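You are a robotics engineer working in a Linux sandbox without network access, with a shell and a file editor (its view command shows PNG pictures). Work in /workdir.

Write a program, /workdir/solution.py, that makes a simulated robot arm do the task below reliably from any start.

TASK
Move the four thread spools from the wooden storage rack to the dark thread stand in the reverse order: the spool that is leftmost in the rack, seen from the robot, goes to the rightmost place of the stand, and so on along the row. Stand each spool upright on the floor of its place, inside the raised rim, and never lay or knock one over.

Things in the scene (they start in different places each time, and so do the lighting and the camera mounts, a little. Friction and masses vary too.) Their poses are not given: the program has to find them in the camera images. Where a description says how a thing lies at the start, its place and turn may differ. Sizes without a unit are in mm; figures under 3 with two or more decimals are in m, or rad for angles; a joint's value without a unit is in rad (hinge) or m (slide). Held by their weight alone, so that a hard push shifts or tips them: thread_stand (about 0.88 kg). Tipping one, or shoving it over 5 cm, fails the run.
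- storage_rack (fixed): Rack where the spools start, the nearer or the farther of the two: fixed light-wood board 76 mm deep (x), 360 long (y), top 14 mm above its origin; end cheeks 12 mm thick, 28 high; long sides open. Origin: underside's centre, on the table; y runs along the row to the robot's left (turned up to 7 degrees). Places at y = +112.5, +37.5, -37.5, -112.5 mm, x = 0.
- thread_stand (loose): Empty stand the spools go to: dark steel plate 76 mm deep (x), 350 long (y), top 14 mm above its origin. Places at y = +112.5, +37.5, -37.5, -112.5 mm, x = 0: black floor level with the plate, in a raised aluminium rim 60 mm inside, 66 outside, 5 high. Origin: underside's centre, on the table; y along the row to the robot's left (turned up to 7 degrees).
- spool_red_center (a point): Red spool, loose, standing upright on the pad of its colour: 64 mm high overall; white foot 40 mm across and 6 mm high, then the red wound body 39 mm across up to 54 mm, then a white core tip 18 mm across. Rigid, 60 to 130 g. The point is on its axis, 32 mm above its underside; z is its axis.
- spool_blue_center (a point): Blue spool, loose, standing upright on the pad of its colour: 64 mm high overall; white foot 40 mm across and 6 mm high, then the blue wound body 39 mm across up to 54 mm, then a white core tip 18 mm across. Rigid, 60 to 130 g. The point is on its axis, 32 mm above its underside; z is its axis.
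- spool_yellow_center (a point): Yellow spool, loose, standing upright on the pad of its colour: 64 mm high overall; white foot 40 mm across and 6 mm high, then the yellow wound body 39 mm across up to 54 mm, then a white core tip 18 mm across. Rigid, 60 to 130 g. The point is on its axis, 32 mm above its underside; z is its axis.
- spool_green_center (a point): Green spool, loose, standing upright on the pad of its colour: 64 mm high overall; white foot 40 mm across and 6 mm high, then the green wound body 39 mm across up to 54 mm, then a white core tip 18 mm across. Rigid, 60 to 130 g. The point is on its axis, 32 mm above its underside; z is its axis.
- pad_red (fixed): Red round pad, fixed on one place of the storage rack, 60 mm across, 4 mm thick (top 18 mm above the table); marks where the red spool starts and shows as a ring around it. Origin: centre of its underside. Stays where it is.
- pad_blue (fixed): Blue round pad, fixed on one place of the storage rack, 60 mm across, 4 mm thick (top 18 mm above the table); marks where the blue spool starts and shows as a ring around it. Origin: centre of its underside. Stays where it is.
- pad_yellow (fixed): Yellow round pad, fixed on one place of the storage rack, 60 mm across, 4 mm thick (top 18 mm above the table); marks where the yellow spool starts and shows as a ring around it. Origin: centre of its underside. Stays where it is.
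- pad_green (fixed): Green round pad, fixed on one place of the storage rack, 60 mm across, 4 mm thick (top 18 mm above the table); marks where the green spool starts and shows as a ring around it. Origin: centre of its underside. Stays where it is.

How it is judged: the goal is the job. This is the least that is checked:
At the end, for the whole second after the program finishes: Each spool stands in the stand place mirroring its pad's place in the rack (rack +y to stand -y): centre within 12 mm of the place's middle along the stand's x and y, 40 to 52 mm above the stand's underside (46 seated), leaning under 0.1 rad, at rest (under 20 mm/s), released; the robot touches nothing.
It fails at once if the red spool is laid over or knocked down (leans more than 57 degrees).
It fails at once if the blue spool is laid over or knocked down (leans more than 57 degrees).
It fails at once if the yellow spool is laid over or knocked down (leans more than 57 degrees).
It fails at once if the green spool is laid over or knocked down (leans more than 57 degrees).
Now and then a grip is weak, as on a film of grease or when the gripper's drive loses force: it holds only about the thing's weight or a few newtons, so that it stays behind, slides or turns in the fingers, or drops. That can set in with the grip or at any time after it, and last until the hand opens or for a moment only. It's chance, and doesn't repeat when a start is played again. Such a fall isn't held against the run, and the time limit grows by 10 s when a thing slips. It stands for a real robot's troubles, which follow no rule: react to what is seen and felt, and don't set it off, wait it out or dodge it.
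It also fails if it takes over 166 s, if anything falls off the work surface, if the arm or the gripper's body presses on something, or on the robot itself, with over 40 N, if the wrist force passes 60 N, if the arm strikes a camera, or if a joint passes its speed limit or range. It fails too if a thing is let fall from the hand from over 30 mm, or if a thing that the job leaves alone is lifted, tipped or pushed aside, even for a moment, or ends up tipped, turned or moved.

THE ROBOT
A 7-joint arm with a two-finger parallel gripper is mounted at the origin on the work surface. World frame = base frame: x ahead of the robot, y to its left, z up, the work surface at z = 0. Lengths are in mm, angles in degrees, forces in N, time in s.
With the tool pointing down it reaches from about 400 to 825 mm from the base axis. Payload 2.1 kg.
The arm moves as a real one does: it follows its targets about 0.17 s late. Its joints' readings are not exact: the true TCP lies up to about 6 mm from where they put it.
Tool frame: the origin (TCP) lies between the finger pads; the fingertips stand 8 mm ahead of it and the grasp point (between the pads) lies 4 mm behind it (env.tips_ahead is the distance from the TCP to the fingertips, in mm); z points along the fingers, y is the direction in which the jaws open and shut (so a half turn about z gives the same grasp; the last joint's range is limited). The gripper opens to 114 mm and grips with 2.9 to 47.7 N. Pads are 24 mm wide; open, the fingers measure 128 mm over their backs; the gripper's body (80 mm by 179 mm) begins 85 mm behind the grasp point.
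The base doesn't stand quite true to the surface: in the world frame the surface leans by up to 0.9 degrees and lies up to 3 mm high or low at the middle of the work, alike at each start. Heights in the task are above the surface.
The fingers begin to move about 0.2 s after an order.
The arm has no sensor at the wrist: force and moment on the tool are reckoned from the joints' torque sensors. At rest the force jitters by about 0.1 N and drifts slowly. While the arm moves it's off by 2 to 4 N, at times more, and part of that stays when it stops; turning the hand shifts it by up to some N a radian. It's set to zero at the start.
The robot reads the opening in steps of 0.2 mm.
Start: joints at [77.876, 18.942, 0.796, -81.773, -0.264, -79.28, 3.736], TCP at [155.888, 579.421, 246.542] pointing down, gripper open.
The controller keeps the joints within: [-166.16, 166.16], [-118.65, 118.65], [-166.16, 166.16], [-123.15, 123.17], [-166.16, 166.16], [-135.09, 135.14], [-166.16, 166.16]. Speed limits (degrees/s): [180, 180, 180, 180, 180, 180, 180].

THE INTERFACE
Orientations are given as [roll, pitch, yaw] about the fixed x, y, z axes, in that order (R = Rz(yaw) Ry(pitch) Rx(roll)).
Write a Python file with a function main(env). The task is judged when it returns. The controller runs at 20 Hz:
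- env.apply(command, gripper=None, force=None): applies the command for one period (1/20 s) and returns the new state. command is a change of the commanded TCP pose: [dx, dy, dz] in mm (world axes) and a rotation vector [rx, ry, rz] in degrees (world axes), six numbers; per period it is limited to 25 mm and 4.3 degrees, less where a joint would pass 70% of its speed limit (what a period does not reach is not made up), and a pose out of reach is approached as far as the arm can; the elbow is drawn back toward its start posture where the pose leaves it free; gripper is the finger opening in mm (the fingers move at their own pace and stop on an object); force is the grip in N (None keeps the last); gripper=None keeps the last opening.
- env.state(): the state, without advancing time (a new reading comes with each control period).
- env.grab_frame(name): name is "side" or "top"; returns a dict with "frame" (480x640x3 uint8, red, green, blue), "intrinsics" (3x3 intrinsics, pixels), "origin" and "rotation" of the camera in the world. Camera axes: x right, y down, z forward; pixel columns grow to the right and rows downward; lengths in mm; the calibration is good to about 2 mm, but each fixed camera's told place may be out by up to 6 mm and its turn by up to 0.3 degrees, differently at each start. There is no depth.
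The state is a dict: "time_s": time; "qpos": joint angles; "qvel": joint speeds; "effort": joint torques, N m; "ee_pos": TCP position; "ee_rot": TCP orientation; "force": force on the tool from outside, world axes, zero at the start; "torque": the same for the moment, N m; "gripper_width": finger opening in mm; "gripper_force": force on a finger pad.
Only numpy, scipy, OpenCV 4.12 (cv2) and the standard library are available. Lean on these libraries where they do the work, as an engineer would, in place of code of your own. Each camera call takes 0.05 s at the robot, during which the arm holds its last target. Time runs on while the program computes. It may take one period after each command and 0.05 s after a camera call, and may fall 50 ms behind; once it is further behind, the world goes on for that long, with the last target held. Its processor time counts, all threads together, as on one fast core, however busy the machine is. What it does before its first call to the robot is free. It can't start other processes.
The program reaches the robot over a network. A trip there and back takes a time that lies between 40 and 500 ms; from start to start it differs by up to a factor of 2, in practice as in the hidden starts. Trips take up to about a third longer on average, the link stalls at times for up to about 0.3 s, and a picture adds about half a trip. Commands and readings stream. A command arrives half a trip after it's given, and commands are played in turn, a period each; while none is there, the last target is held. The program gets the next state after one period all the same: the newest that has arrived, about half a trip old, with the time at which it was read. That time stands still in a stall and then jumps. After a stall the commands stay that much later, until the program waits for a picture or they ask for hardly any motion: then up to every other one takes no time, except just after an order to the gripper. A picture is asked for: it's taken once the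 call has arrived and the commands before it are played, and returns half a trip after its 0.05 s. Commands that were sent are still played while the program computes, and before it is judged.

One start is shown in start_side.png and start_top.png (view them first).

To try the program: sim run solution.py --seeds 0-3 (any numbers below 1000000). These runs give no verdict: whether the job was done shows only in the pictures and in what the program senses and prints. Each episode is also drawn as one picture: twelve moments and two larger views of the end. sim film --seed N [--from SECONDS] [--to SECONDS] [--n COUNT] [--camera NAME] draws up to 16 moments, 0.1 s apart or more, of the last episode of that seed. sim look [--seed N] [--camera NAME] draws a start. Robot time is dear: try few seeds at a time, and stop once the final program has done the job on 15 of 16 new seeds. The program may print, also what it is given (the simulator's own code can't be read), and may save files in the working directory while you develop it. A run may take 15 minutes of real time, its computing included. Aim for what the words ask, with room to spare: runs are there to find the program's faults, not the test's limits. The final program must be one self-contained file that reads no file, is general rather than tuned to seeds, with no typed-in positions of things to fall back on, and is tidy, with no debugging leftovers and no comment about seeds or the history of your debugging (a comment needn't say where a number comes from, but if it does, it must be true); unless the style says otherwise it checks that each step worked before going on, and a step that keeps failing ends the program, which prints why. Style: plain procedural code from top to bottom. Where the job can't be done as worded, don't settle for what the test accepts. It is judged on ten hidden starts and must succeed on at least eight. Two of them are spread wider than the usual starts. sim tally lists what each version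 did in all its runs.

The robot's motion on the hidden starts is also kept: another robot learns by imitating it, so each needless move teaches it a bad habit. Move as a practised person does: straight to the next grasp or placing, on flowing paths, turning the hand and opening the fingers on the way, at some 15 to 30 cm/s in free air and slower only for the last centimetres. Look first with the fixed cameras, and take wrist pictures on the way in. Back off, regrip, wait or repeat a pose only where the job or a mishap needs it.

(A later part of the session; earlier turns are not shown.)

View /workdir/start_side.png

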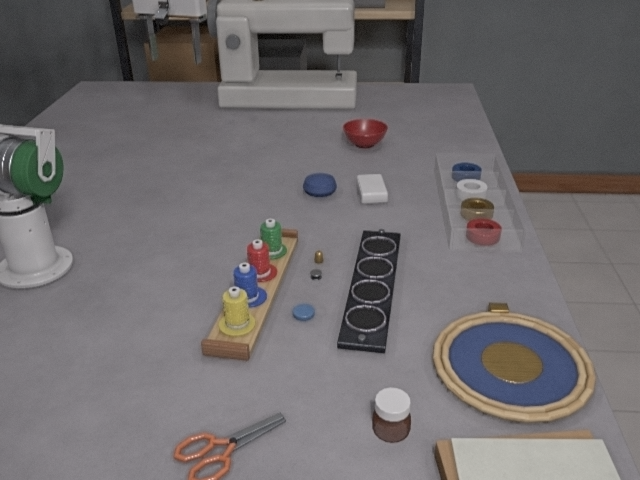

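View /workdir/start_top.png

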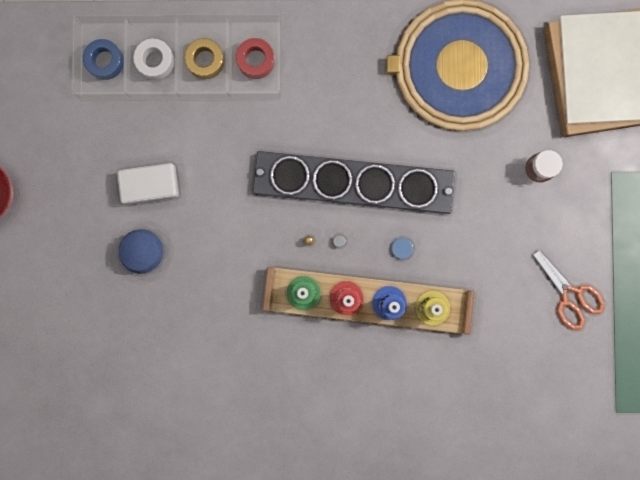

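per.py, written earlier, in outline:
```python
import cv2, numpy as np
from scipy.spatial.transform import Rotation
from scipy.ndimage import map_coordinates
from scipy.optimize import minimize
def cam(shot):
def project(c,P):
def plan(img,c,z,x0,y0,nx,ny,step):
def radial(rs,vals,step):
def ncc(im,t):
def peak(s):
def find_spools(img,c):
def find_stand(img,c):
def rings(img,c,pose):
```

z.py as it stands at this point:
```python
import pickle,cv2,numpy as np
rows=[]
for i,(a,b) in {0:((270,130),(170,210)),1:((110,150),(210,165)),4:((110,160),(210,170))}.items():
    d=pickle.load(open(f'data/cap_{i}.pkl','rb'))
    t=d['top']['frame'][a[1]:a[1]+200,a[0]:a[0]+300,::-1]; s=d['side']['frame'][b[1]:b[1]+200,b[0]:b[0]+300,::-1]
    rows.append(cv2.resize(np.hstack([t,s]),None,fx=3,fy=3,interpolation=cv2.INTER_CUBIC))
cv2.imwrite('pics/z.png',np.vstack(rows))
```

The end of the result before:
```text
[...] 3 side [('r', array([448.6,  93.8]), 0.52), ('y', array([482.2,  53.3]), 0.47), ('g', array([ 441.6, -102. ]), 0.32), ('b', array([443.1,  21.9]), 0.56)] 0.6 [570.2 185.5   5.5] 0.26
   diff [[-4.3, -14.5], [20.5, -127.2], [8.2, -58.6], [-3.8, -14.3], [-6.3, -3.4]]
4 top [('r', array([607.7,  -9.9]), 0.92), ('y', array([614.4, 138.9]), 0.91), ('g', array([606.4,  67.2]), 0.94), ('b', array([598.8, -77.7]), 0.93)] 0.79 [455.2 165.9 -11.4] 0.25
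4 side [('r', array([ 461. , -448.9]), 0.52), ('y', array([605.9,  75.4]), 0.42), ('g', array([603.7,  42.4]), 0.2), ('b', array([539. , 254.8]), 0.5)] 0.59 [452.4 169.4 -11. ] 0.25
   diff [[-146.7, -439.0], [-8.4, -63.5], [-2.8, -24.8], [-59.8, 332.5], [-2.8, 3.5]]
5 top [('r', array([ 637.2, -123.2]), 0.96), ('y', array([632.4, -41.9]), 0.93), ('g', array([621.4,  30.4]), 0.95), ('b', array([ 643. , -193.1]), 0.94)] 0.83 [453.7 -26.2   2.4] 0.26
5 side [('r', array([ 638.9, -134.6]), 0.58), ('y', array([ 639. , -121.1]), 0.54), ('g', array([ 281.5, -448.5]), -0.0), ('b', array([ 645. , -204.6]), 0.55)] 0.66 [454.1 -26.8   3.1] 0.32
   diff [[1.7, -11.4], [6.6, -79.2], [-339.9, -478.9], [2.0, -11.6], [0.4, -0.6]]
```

```bash
cd /workdir; (sed '/^if __name__/,$d' per.py; cat <<'E'
import pickle,os
def main(env):
    log=[];shots=[]
    s=env.state(); cur={'p':s['ee_pos'].copy(),'R':Rotation.from_euler('xyz',s['ee_rot'],degrees=True)}
    def step(p,R,**k):
        s=env.apply(np.r_[p-cur['p'],(R*cur['R'].inv()).as_rotvec(degrees=True)],**k); cur['p']=np.array(p,float);cur['R']=R
        log.append((cur['p'].copy(),s)); return s
    def go(p,yaw,v=200,**k):
        p0,R0=cur['p'],cur['R'];R1=Rotation.from_euler('xyz',[180,0,yaw],degrees=True);rv=(R1*R0.inv()).as_rotvec()
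        n=int(max(np.linalg.norm(p-p0)/v,np.linalg.norm(rv)/.8)*30)+6
        for i in range(1,n+1):
            u=i/n;u=u*u*(3-2*u); step(p0+(p-p0)*u,Rotation.from_rotvec(rv*u)*R0,**k)
    def hold(n,**k):
        for _ in range(n): step(cur['p'],cur['R'],**k)
    def snap(tag):
        hold(6); d={n:env.grab_frame(n) for n in('top','side')}; hold(1); d['s']=env.state(); d['tag']=tag; d['cmd']=cur['p'].copy(); shots.append(d)
        print(tag,d['s']['time_s'],cur['p'].round(1),(d['s']['ee_pos']-cur['p']).round(1),d['s']['force'].round(1),d['s']['gripper_width'],d['s']['gripper_force'])
    snap('start')
    t=shots[0]['top'];c=cam(t);sp=find_spools(t['frame'],c);st=rings(t['frame'],c,find_stand(t['frame'],c)[1:])
    a=st[2]/100; pl=st[:2]+PLACES[:,None]*[-np.sin(a),np.cos(a)]
    order=sorted(sp,key=lambda k:-sp[k][0][1])
    off=np.array([-4,0])
    for i in (0,3):
        xy=sp[order[i]][0]+off
        go(np.r_[xy,150],90,gripper=75);
        go(np.r_[xy,105],90);snap('hover')
        go(np.r_[xy,50],90,80);snap('down')
        hold(16,gripper=0,force=20);snap('closed')
        go(np.r_[xy,145],90);snap('lift')
        q=pl[3-i]+off
        go(np.r_[q,145],90);go(np.r_[q,62],90);snap('above')
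        f0=env.state()['force'][2]
        while cur['p'][2]>34:
            s=step(cur['p']-[0,0,.4],cur['R'])
            if s['force'][2]-f0>4:break
        snap('touch')
        hold(16,gripper=75);snap('open')
        go(np.r_[q,130],90)
    go(np.array([400,400,200.]),90);snap('end')
    pickle.dump((shots,log),open('data/probe_%d.pkl'%len(os.listdir('data')),'wb'))
E
) > probe.py; sim run probe.py --seeds 0; ls data pics
```

```text
seed 0: ran (57.56 s, 0.52 s of it while the program computed)
  peaks (forces smoothed over 0.04 s; joint_speed as a share of its limit): {'wrist_N': 19.41, 'joint_speed': 0.16}
  printed:
    start 1.3417 [151.9 579.8 241.9] [-0.2  0.1 -0. ] [ 0.3 -0.9 -0.2] 113.62799999999999 0.0
    hover 7.925 [457.8 180.5 105. ] [ 3.9 -0.5  4.2] [-2.7  1.   0.1] 75.072 0.0
    down 10.825 [457.8 180.5  50. ] [ 4.  -0.4  4.5] [-2.8 -0.9  1.1] 75.072 0.0
    closed 13.1917 [457.8 180.5  50. ] [ 4.1 -0.4  4.6] [-2.2  0.4 -1. ] 38.556 19.981682002544403
    lift 15.7417 [457.8 180.5 145. ] [ 4.  -0.5  4.6] [-2.7  0.2 -2.5] 38.556 19.98152196407318
    above 19.6917 [578.4  76.6  62. ] [ 4.  -0.4  4.5] [-2.5  0.3 -1.2] 38.556 19.981381595134735
    touch 23.8917 [578.4  76.6  40.8] [ 5.  -0.4  9.7] [-7.5  0.7 18.4] 38.556 20.07754236459732
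    open 26.2417 [578.4  76.6  40.8] [ 3.7 -0.5  3.9] [-2.5 -0.1 -0. ] 75.072 0.0
    hover 31.1167 [429.4 -43.4 105. ] [ 3.9 -0.5  4.6] [-2.   0.5  0.6] 75.072 0.0
    down 33.975 [429.4 -43.4  50. ] [ 4.  -0.4  4.6] [-3.7  0.6  1.3] 75.072 0.0
    closed 36.3667 [429.4 -43.4  50. ] [ 3.9 -0.4  4.5] [-3.   0.5  0.7] 38.556 19.973667562007904
    lift 38.9333 [429.4 -43.4 145. ] [ 4.  -0.1  4.6] [-2.3  0.4 -2.5] 38.556 19.972429275512695
    above 44.4917 [566.7 301.3  62. ] [ 4.  -0.4  4.7] [-3.5  0.5 -0.6] 38.556 19.971545934677124
    touch 49.15 [566.7 301.3  37.2] [5.  0.1 9.8] [-5.8 -1.7 16.6] 38.556 20.052951872348785
    open 51.5333 [566.7 301.3  37.2] [ 3.5 -0.7  4.2] [-2.   0.5 -0.4] 75.072 0.0
    end 55.8667 [400. 400. 200.] [ 3.7 -0.7  4.4] [-2.6  1.2 -1. ] 75.072 0.0
seed 0 drawn, picture: /workdir/pics/film_7_0.png
1 run
data:
cap_0.pkl
cap_1.pkl
cap_2.pkl
cap_3.pkl
cap_4.pkl
cap_5.pkl
probe_6.pkl

pics:
film_7_0.png
look_1.png
m_side.png
m_top.png
z.png
```

```bash
cd /workdir; cat > z.py <<'E'
import pickle,cv2,numpy as np
from per import *
sh,log=pickle.load(open('data/probe_6.pkl','rb'))
for n in('top','side'):
  T=[]
  for i in (1,2,3,4,5,6,8,9,10,11,12,13):
    d=sh[i];c=cam(d[n]);uv=project(c,d['s']['ee_pos']+[0,0,30]).astype(int)
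    h=110 if n=='top' else 75
    im=cv2.copyMakeBorder(d[n]['frame'],h,h,h,h,0)[uv[1]:uv[1]+2*h,uv[0]:uv[0]+2*h,::-1]
    im=cv2.resize(im,(480,480),interpolation=cv2.INTER_CUBIC);cv2.putText(im,d['tag'],(5,20),0,.7,(0,255,255),2);T.append(im)
  cv2.imwrite(f'pics/z_{n}.png',np.vstack([np.hstack(T[k:k+4]) for k in (0,4,8)]))
E
python3 z.py
```

View /workdir/pics/z_side.png

View /workdir/pics/z_top.png

View /workdir/pics/film_7_0.png

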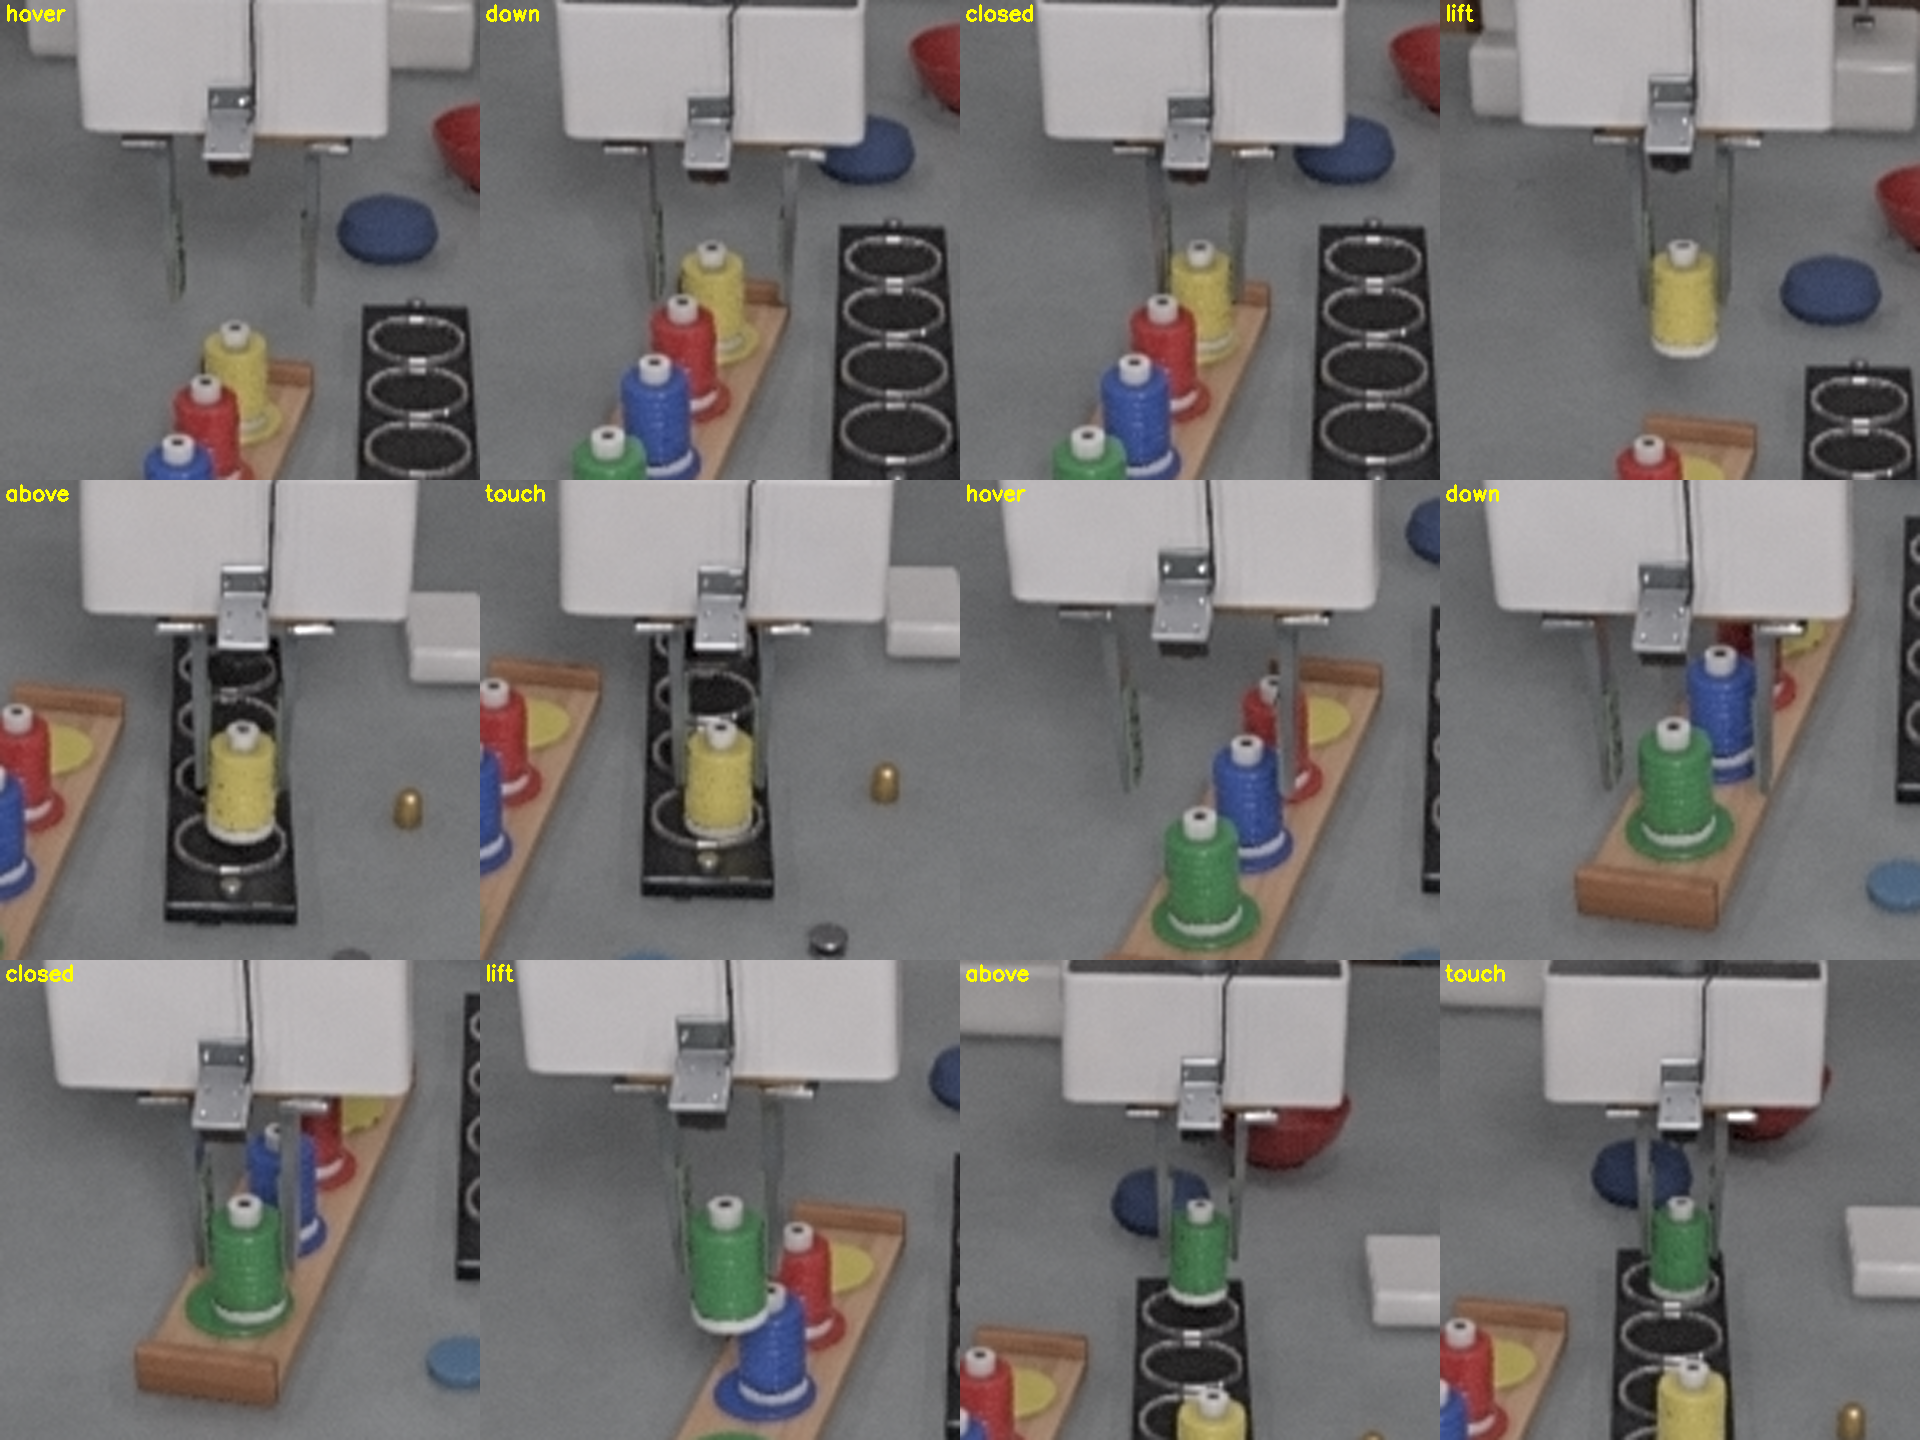

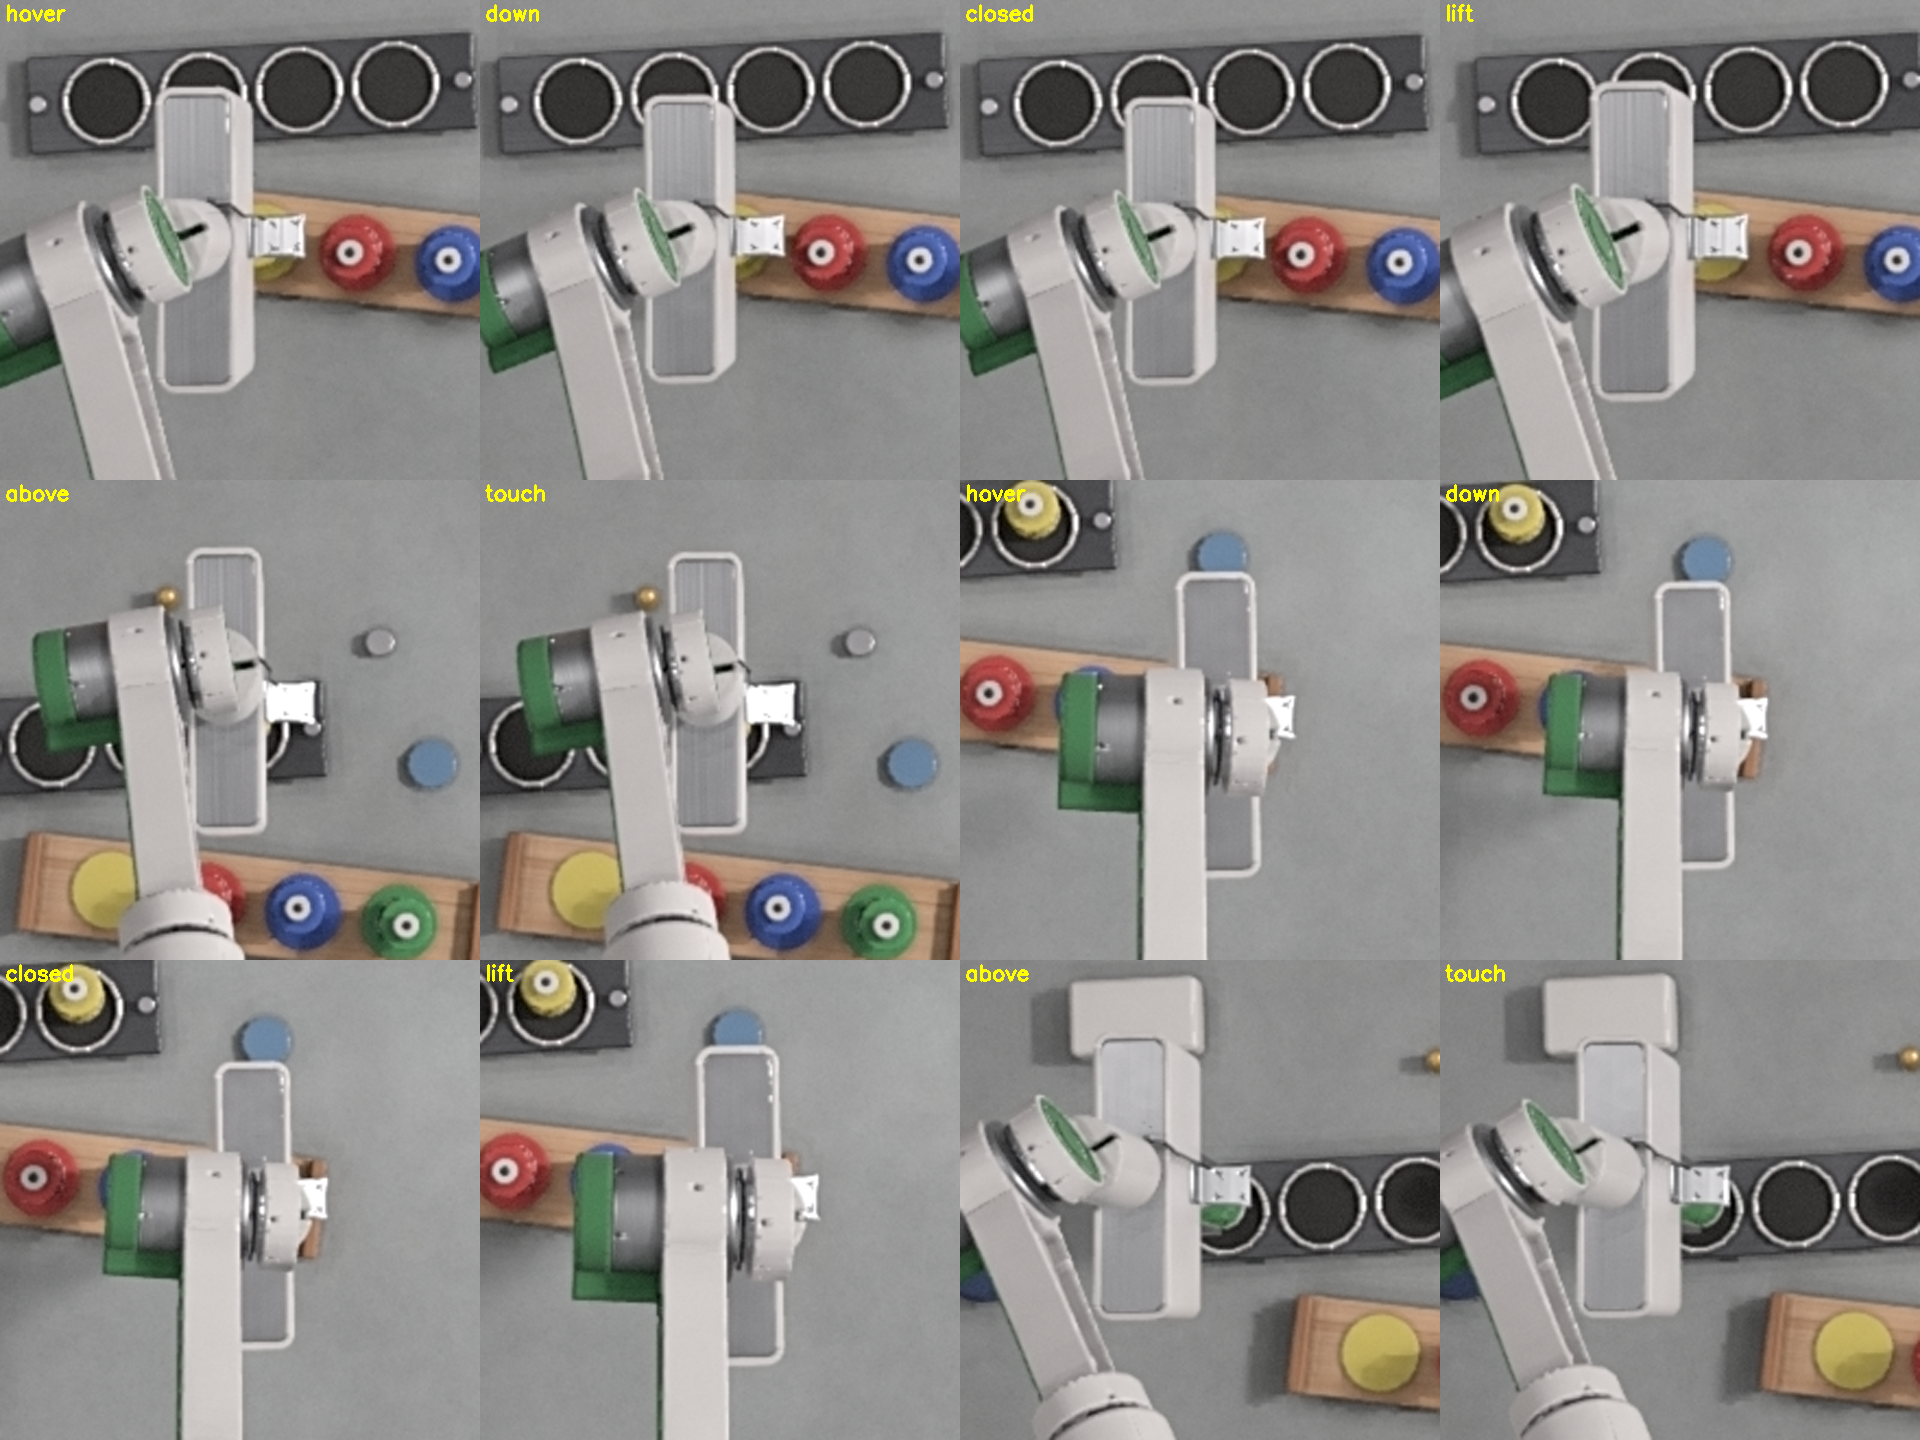

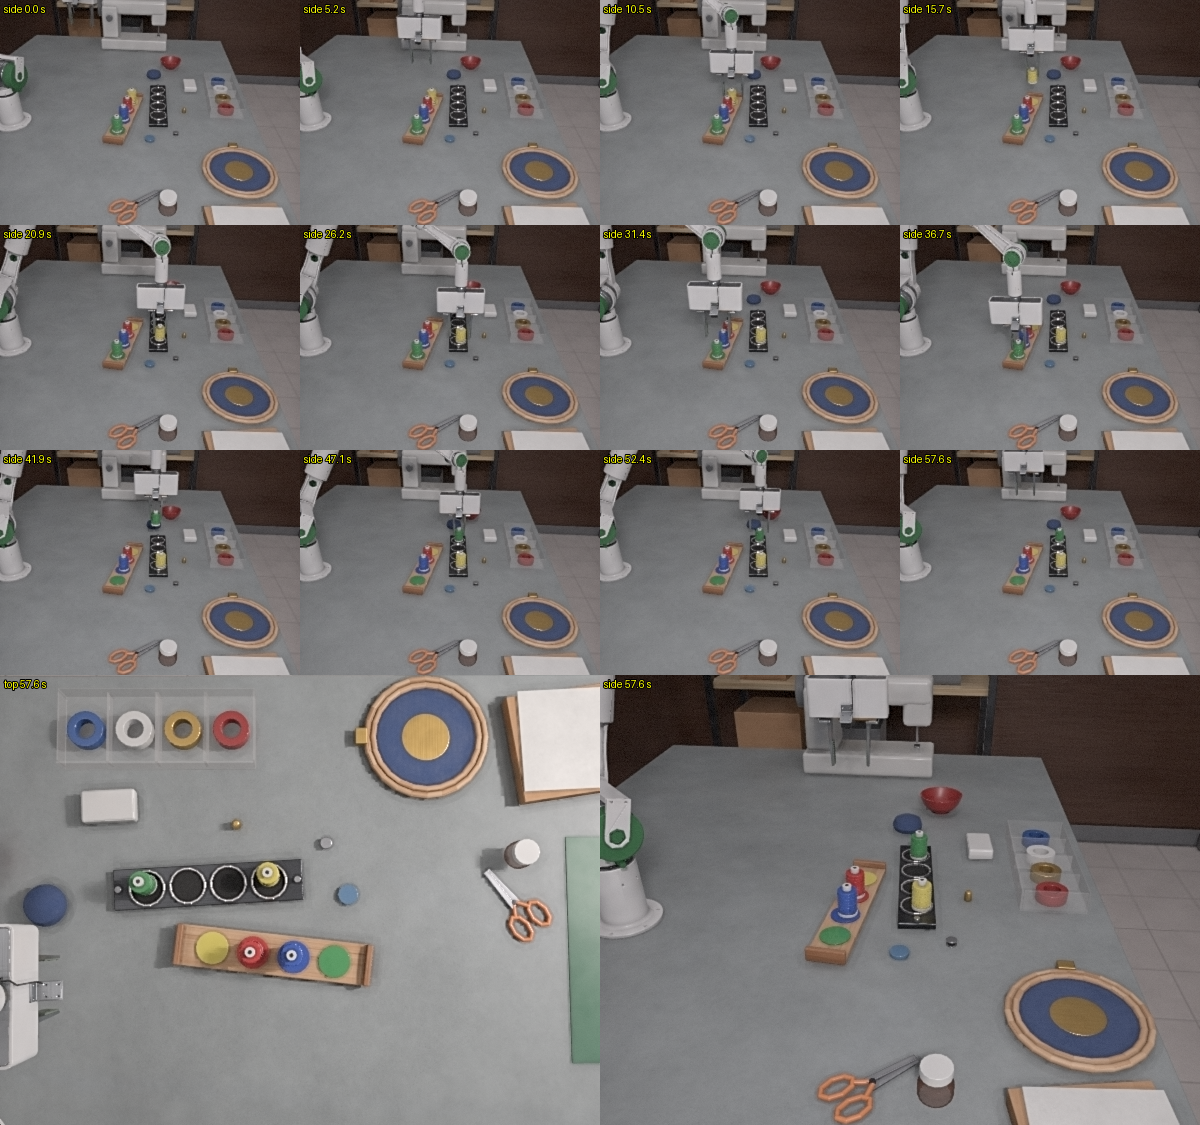

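```bash
cd /workdir; cat > hand.py <<'E'
import pickle,cv2,numpy as np
from per import *
np.set_printoptions(precision=1,suppress=True,linewidth=200)
sh,log=pickle.load(open('data/probe_6.pkl','rb'))
def outline(a,b):
    u=np.arange(42,a-10,2.);v=np.arange(-(b-9),b-8.9,1.)
    P=[];N=[]
    for s in(1,-1):
        for t in(1,-1):
            P+=[(t*b,s*x) for x in u];N+=[(t,0)]*len(u)
        P+=[(x,s*a) for x in v];N+=[(0,s)]*len(v)
    return np.array(P),np.array(N,float)
def score(g,c,s,p,h):
    P,N=outline(p[2],p[3]) ;R=Rotation.from_euler('xyz',s['ee_rot'],degrees=True)
    def f(Q):
        W=R.apply(np.c_[Q,np.full(len(Q),-h)])+s['ee_pos']+[p[0],p[1],0]
        return map_coordinates(g,project(c,W).T[::-1],order=1)
    return np.mean(np.clip(f(P+1.2*N)-f(P-1.2*N),-60,90))
for h in (170,185,200):
  print(h)
  for d in sh[1:-1]:
    if d['tag'] in('closed','open','touch'):continue
    c=cam(d['top']);g=d['top']['frame'].min(2).astype(np.float32);s=d['s']
    best=max(((score(g,c,s,[x,y,a,b],h),x,y,a,b) for x in range(-4,16,2) for y in range(-10,12,2) for a in(82,85) for b in (18,20)))
    p0=np.array(best[1:],float)
    r=minimize(lambda p:-score(g,c,s,p,h),p0,method='Nelder-Mead',options=dict(initial_simplex=p0+np.vstack([np.zeros(4),np.eye(4)])))
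    print(d['tag'],s['ee_pos'],r.x,round(r.fun),s['ee_rot'])
for k,(p,s) in enumerate(log):
    if 19.6<s['time_s']<25.8 : print(round(s['time_s'],2),round(p[2]+4.5,1),round(s['ee_pos'][2],1),s['force'],s['gripper_width'],round(s['gripper_force'],1))
for k,(p,s) in enumerate(log):
    if 10.8<s['time_s']<12 : print(round(s['time_s'],2),round(p[2]+4.5,1),round(s['ee_pos'][2],1),s['force'],s['gripper_width'],round(s['gripper_force'],1))
for k,(p,s) in enumerate(log[:30]): print(round(s['time_s'],2),p,s['ee_pos'])
E
python3 hand.py
```

```text
170
hover [461.7 180.  109.2] [ 9.6  7.8 82.3 20.3] -37 [179.7  -0.3  89.8]
down [461.7 180.1  54.5] [ 8.7  7.8 83.3 19.9] -38 [179.7  -0.3  89.8]
lift [461.7 180.  149.6] [ 2.   8.2 85.2 19.8] -40 [179.7  -0.3  89.8]
above [582.3  76.2  66.5] [13.5  5.5 82.2 19.5] -39 [179.7  -0.3  89.8]
hover [433.4 -43.9 109.6] [ 0.2  2.2 83.5 20.4] -40 [179.7  -0.3  89.8]
down [433.4 -43.8  54.6] [-0.1  2.5 82.4 19.9] -41 [179.7  -0.3  89.8]
lift [433.4 -43.5 149.6] [ 0.3  1.4 83.2 19.7] -42 [179.7  -0.3  89.9]
above [570.7 300.9  66.7] [10.4 10.7 84.  20. ] -32 [179.7  -0.3  89.8]
185
hover [461.7 180.  109.2] [-1.2  5.7 79.9 19.7] -39 [179.7  -0.3  89.8]
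down [461.7 180.1  54.5] [ 4.8  5.5 86.1 19.6] -51 [179.7  -0.3  89.8]
lift [461.7 180.  149.6] [ 4.7  5.5 86.2 19.7] -54 [179.7  -0.3  89.8]
above [582.3  76.2  66.5] [ 6.3  4.6 86.3 19.5] -54 [179.7  -0.3  89.8]
hover [433.4 -43.9 109.6] [ 9.   4.  82.6 19.7] -39 [179.7  -0.3  89.8]
down [433.4 -43.8  54.6] [ 5.5  3.7 86.  19.6] -54 [179.7  -0.3  89.8]
lift [433.4 -43.5 149.6] [ 5.5  3.3 86.2 19.8] -54 [179.7  -0.3  89.9]
above [570.7 300.9  66.7] [ 7.6  6.4 84.  19.5] -32 [179.7  -0.3  89.8]
200
hover [461.7 180.  109.2] [ 5.   2.9 84.5 19.6] -50 [179.7  -0.3  89.8]
down [461.7 180.1  54.5] [ 5.   3.1 84.7 19.5] -51 [179.7  -0.3  89.8]
lift [461.7 180.  149.6] [ 5.   3.  84.8 19.4] -54 [179.7  -0.3  89.8]
above [582.3  76.2  66.5] [ 4.6  4.  85.  19.2] -55 [179.7  -0.3  89.8]
hover [433.4 -43.9 109.6] [ 5.8  4.9 84.9 19.7] -55 [179.7  -0.3  89.8]
down [433.4 -43.8  54.6] [ 6.1  4.9 84.7 19.3] -55 [179.7  -0.3  89.8]
lift [433.4 -43.5 149.6] [ 6.2  4.7 84.7 19.4] -55 [179.7  -0.3  89.9]
above [570.7 300.9  66.7] [ 3.4  2.2 85.3 19.2] -42 [179.7  -0.3  89.8]
19.69 66.5 66.5 [-2.5  0.3 -1.2] 38.556 20.0
19.73 66.1 66.5 [-2.6  0.3 -1.2] 38.556 20.0
19.79 65.7 66.5 [-2.7  0.5 -1.2] 38.556 20.0
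19.84 65.3 66.5 [-2.5  0.5 -1.3] 38.556 20.0
19.89 64.9 66.5 [-2.6  0.4 -1.1] 38.556 20.0
19.9 64.5 66.5 [-2.8  0.4 -1.3] 38.556 20.0
19.98 64.1 66.5 [-2.8  0.3 -1.3] 38.556 20.0
20.02 63.7 66.5 [-2.6  0.4 -1.3] 38.556 20.0
20.08 63.3 66.5 [-2.8  0.5 -1.2] 38.556 20.0
20.14 62.9 66.5 [-2.7  0.4 -1.1] 38.556 20.0
20.18 62.5 66.4 [-2.3  0.4 -0.9] 38.556 20.0
20.22 62.1 66.3 [-2.8  0.3 -1.1] 38.556 20.0
20.28 61.7 66.0 [-2.9 -0.  -1.3] 38.556 20.0
20.32 61.3 65.9 [-2.5  0.1 -1. ] 38.556 20.0
20.39 60.9 65.6 [-2.5 -0.2 -0.9] 38.556 20.0
20.44 60.5 65.3 [-2.1 -0.1 -1.2] 38.556 20.0
20.48 60.1 65.0 [-1.7 -0.1 -1.4] 38.556 20.0
20.53 59.7 64.6 [-1.7 -0.2 -1.1] 38.556 20.0
20.59 59.3 64.0 [-1.6  0.2 -1.2] 38.556 20.0
20.64 58.9 63.5 [-1.5 -0.1 -1.5] 38.556 20.0
20.68 58.5 63.2 [-1.7  0.1 -1.3] 38.556 20.0
20.74 58.1 62.6 [-1.9  0.4 -0.9] 38.556 20.0
20.79 57.7 62.2 [-2.   0.5 -0.6] 38.556 20.0
20.83 57.3 61.8 [-2.2  0.2 -0.1] 38.556 20.0
20.87 56.9 61.5 [-2.4  0.3 -0.6] 38.556 20.0
20.93 56.5 61.1 [-2.9  0.6 -1.3] 38.556 20.0
20.99 56.1 60.5 [-2.7  0.4 -0.6] 38.556 20.0
21.04 55.7 60.1 [-2.7  0.4 -0.7] 38.556 20.0
21.09 55.3 59.7 [-2.5  0.3 -0.6] 38.556 20.0
21.12 54.9 59.5 [-3.   0.6 -0.7] 38.556 20.0
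21.15 54.5 59.2 [-2.6  0.5 -0.5] 38.556 20.0
21.24 54.1 58.5 [-2.9  0.5  0.1] 38.556 20.0
21.28 53.7 58.1 [-2.9  1.2 -0. ] 38.556 20.0
21.34 53.3 57.7 [-3.1  1.   0.1] 38.556 20.0
21.38 52.9 57.4 [-3.   0.9  0.5] 38.556 20.0
21.44 52.5 56.9 [-2.9  1.5 -0.1] 38.556 20.0
21.47 52.1 56.7 [-3.2  1.2 -0.6] 38.556 20.0
21.5 51.7 56.4 [-2.8  1.5 -0.6] 38.556 20.0
21.58 51.3 55.8 [-2.6  1.2 -1. ] 38.556 20.0
21.63 50.9 55.4 [-2.6  0.9 -1.5] 38.556 20.0
21.67 50.5 55.1 [-2.4  1.3 -1.6] 38.556 20.0
21.74 50.1 54.5 [-2.5  1.3 -1.2] 38.556 20.0
21.78 49.7 54.2 [-2.1  1.6 -1. ] 38.556 20.0
21.84 49.3 53.7 [-2.3  1.6 -0.8] 38.556 20.0
21.89 48.9 53.3 [-2.4  1.  -0.8] 38.556 20.0
21.94 48.5 52.9 [-2.5  1.3 -0.3] 38.556 20.0
21.99 48.1 52.5 [-2.7  1.2 -0.5] 38.556 20.0
22.04 47.7 52.2 [-2.8  1.3 -0.5] 38.556 20.0
22.09 47.3 51.8 [-2.8  1.2 -0.4] 38.556 20.0
22.12 46.9 51.5 [-2.7  1.  -0.6] 38.556 20.0
22.19 46.5 51.0 [-2.5  1.1 -0.8] 38.556 20.0
22.23 46.1 50.7 [-2.7  1.2 -0.9] 38.556 20.0
22.27 45.7 50.7 [-3.5  1.2  1.4] 38.556 20.0
22.34 45.3 50.7 [-3.4  1.2  3.5] 38.556 20.0
22.38 45.3 50.6 [-4.   1.4  5.4] 38.556 20.0
22.43 45.3 50.6 [-4.3  1.6  7.2] 38.556 20.0
22.47 45.3 50.6 [-5.   1.5  8.1] 38.556 20.0
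22.54 45.3 50.6 [-5.2  1.   9.9] 38.556 20.0
22.58 45.3 50.6 [-5.5  1.1 11. ] 38.556 20.0
22.64 45.3 50.5 [-6.1  0.9 12.2] 38.556 20.0
23.89 45.3 50.5 [-7.5  0.7 18.4] 38.556 20.1
23.93 45.3 50.5 [-7.6  0.6 18.4] 38.556 20.1
24.01 45.3 50.4 [-7.9  0.5 18.7] 38.556 20.1
24.06 45.3 50.4 [-7.6  0.6 18.4] 38.556 20.1
24.06 45.3 50.4 [-7.6  0.6 18.4] 38.556 20.1
24.06 45.3 50.4 [-7.6  0.6 18.4] 38.556 20.1
24.06 45.3 50.4 [-7.6  0.6 18.4] 38.556 20.1
24.06 45.3 50.4 [-7.6  0.6 18.4] 38.556 20.1
24.32 45.3 50.5 [-7.6  0.7 18.4] 38.556 20.1
24.37 45.3 50.4 [-7.6  0.8 18.5] 38.556 20.1
24.41 45.3 50.4 [-7.6  0.8 18.6] 38.556 20.1
24.45 45.3 50.4 [-7.5  0.5 18.3] 38.556 20.1
24.52 45.3 50.4 [-7.7  0.6 18.5] 38.556 20.1
24.56 45.3 50.4 [-7.7  0.6 18.4] 38.556 20.1
24.6 45.3 50.4 [-7.6  0.7 18.6] 38.556 20.1
24.64 45.3 50.4 [-7.8  0.6 18.7] 38.556 20.1
24.71 45.3 49.7 [-3.3  0.3  0.3] 39.576 0.1
24.75 45.3 47.3 [-2.4  1.1 -1. ] 43.248000000000005 0.0
24.79 45.3 46.3 [-2.9  0.9  0.3] 47.94 0.0
24.85 45.3 45.3 [-2.1 -0.2 -0.4] 55.488 0.0
24.92 45.3 45.1 [-2.5  0.4 -0.2] 64.25999999999999 0.0
24.96 45.3 45.0 [-2.7  0.4 -0.3] 69.768 0.0
25.02 45.3 45.0 [-2.3  0.4 -0.1] 73.44000000000001 0.0
10.82 54.5 54.5 [-2.8 -0.9  1.1] 75.072 0.0
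10.87 54.5 54.5 [-2.7 -0.7  1.1] 75.072 0.0
10.91 54.5 54.5 [-2.6 -0.7  1.1] 75.072 0.0
10.96 54.5 54.5 [-2.8 -0.8  0.9] 75.072 0.0
11.01 54.5 54.5 [-2.8 -0.7  1. ] 75.072 0.0
11.07 54.5 54.5 [-3.  -0.7  0.9] 75.072 0.0
11.12 54.5 54.5 [-3.  -0.8  1. ] 75.072 0.0
11.18 54.5 54.5 [-3.  -0.9  0.9] 75.072 0.0
11.22 54.5 54.5 [-2.7 -0.8  1.1] 75.072 0.0
11.27 54.5 54.5 [-3.  -0.7  0.9] 75.072 0.0
11.32 54.5 54.5 [-3.1 -0.9  0.7] 75.072 0.0
11.38 54.5 54.5 [-3.2 -0.9  0.7] 75.072 0.0
11.42 54.5 54.4 [-3.1 -0.9  0.7] 74.46 0.0
11.47 54.5 54.3 [-3.2 -0.6  0.3] 70.38 0.0
11.51 54.5 54.3 [-3.  -0.5  0.3] 65.688 0.0
11.56 54.5 54.2 [-3.  -0.5  0.6] 59.364 0.0
11.6 54.5 54.2 [-3.  -0.4  0.5] 53.856 0.0
11.68 54.5 54.0 [-3.4 -0.7  0.6] 43.656 0.2
11.72 54.5 54.0 [-2.2 -0.2  0.9] 38.556 20.7
11.76 54.5 54.0 [-2.6 -0.2  1.2] 38.556 20.0
11.82 54.5 54.0 [-2.4 -0.4  1.3] 38.556 20.0
11.87 54.5 54.0 [-2.8 -0.5  1.9] 38.556 20.0
11.92 54.5 54.0 [-2.4 -0.4  1.1] 38.556 20.0
0.0 [151.9 579.8 241.9] [151.9 579.8 241.9]
0.0 [151.9 579.8 241.9] [151.9 579.8 241.9]
0.0 [151.9 579.8 241.9] [151.9 579.8 241.9]
0.01 [151.9 579.8 241.9] [151.9 579.8 241.9]
0.07 [151.9 579.8 241.9] [151.8 579.9 242. ]
0.12 [151.9 579.8 241.9] [151.7 579.9 241.9]
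1.34 [151.9 579.8 241.9] [151.7 579.9 241.9]
1.71 [152.1 579.7 241.9] [151.7 579.9 241.9]
1.77 [152.5 579.1 241.8] [151.7 579.9 241.9]
1.82 [153.1 578.3 241.6] [151.7 579.9 241.9]
1.87 [154.  577.1 241.3] [151.7 579.9 241.9]
1.89 [155.2 575.6 240.9] [151.7 579.9 241.9]
1.97 [156.6 573.7 240.5] [151.7 579.9 241.9]
2.0 [158.2 571.6 240. ] [151.7 579.9 241.9]
2.07 [160.1 569.2 239.5] [151.7 579.9 241.9]
2.09 [162.2 566.5 238.8] [151.7 579.9 241.9]
2.17 [164.5 563.5 238.2] [151.7 579.9 241.9]
2.22 [167.  560.2 237.4] [151.8 579.9 241.9]
2.25 [169.7 556.7 236.6] [152.  579.9 241.9]
2.33 [172.5 552.9 235.7] [153.1 579.5 242.7]
2.37 [175.6 548.9 234.8] [154.3 578.5 243.1]
2.41 [178.9 544.6 233.8] [155.6 577.4 243.4]
2.47 [182.3 540.2 232.8] [157.7 575.3 243.7]
2.52 [185.9 535.5 231.7] [160.1 572.8 243.7]
2.58 [189.7 530.6 230.6] [162.3 570.4 243.5]
2.62 [193.6 525.5 229.4] [164.2 568.2 243.3]
2.67 [197.6 520.2 228.2] [166.5 565.6 243. ]
2.72 [201.8 514.7 226.9] [168.6 562.8 242.5]
2.77 [206.2 509.  225.6] [171.4 559.2 241.7]
2.8 [210.6 503.2 224.3] [172.7 557.5 241.4]
```

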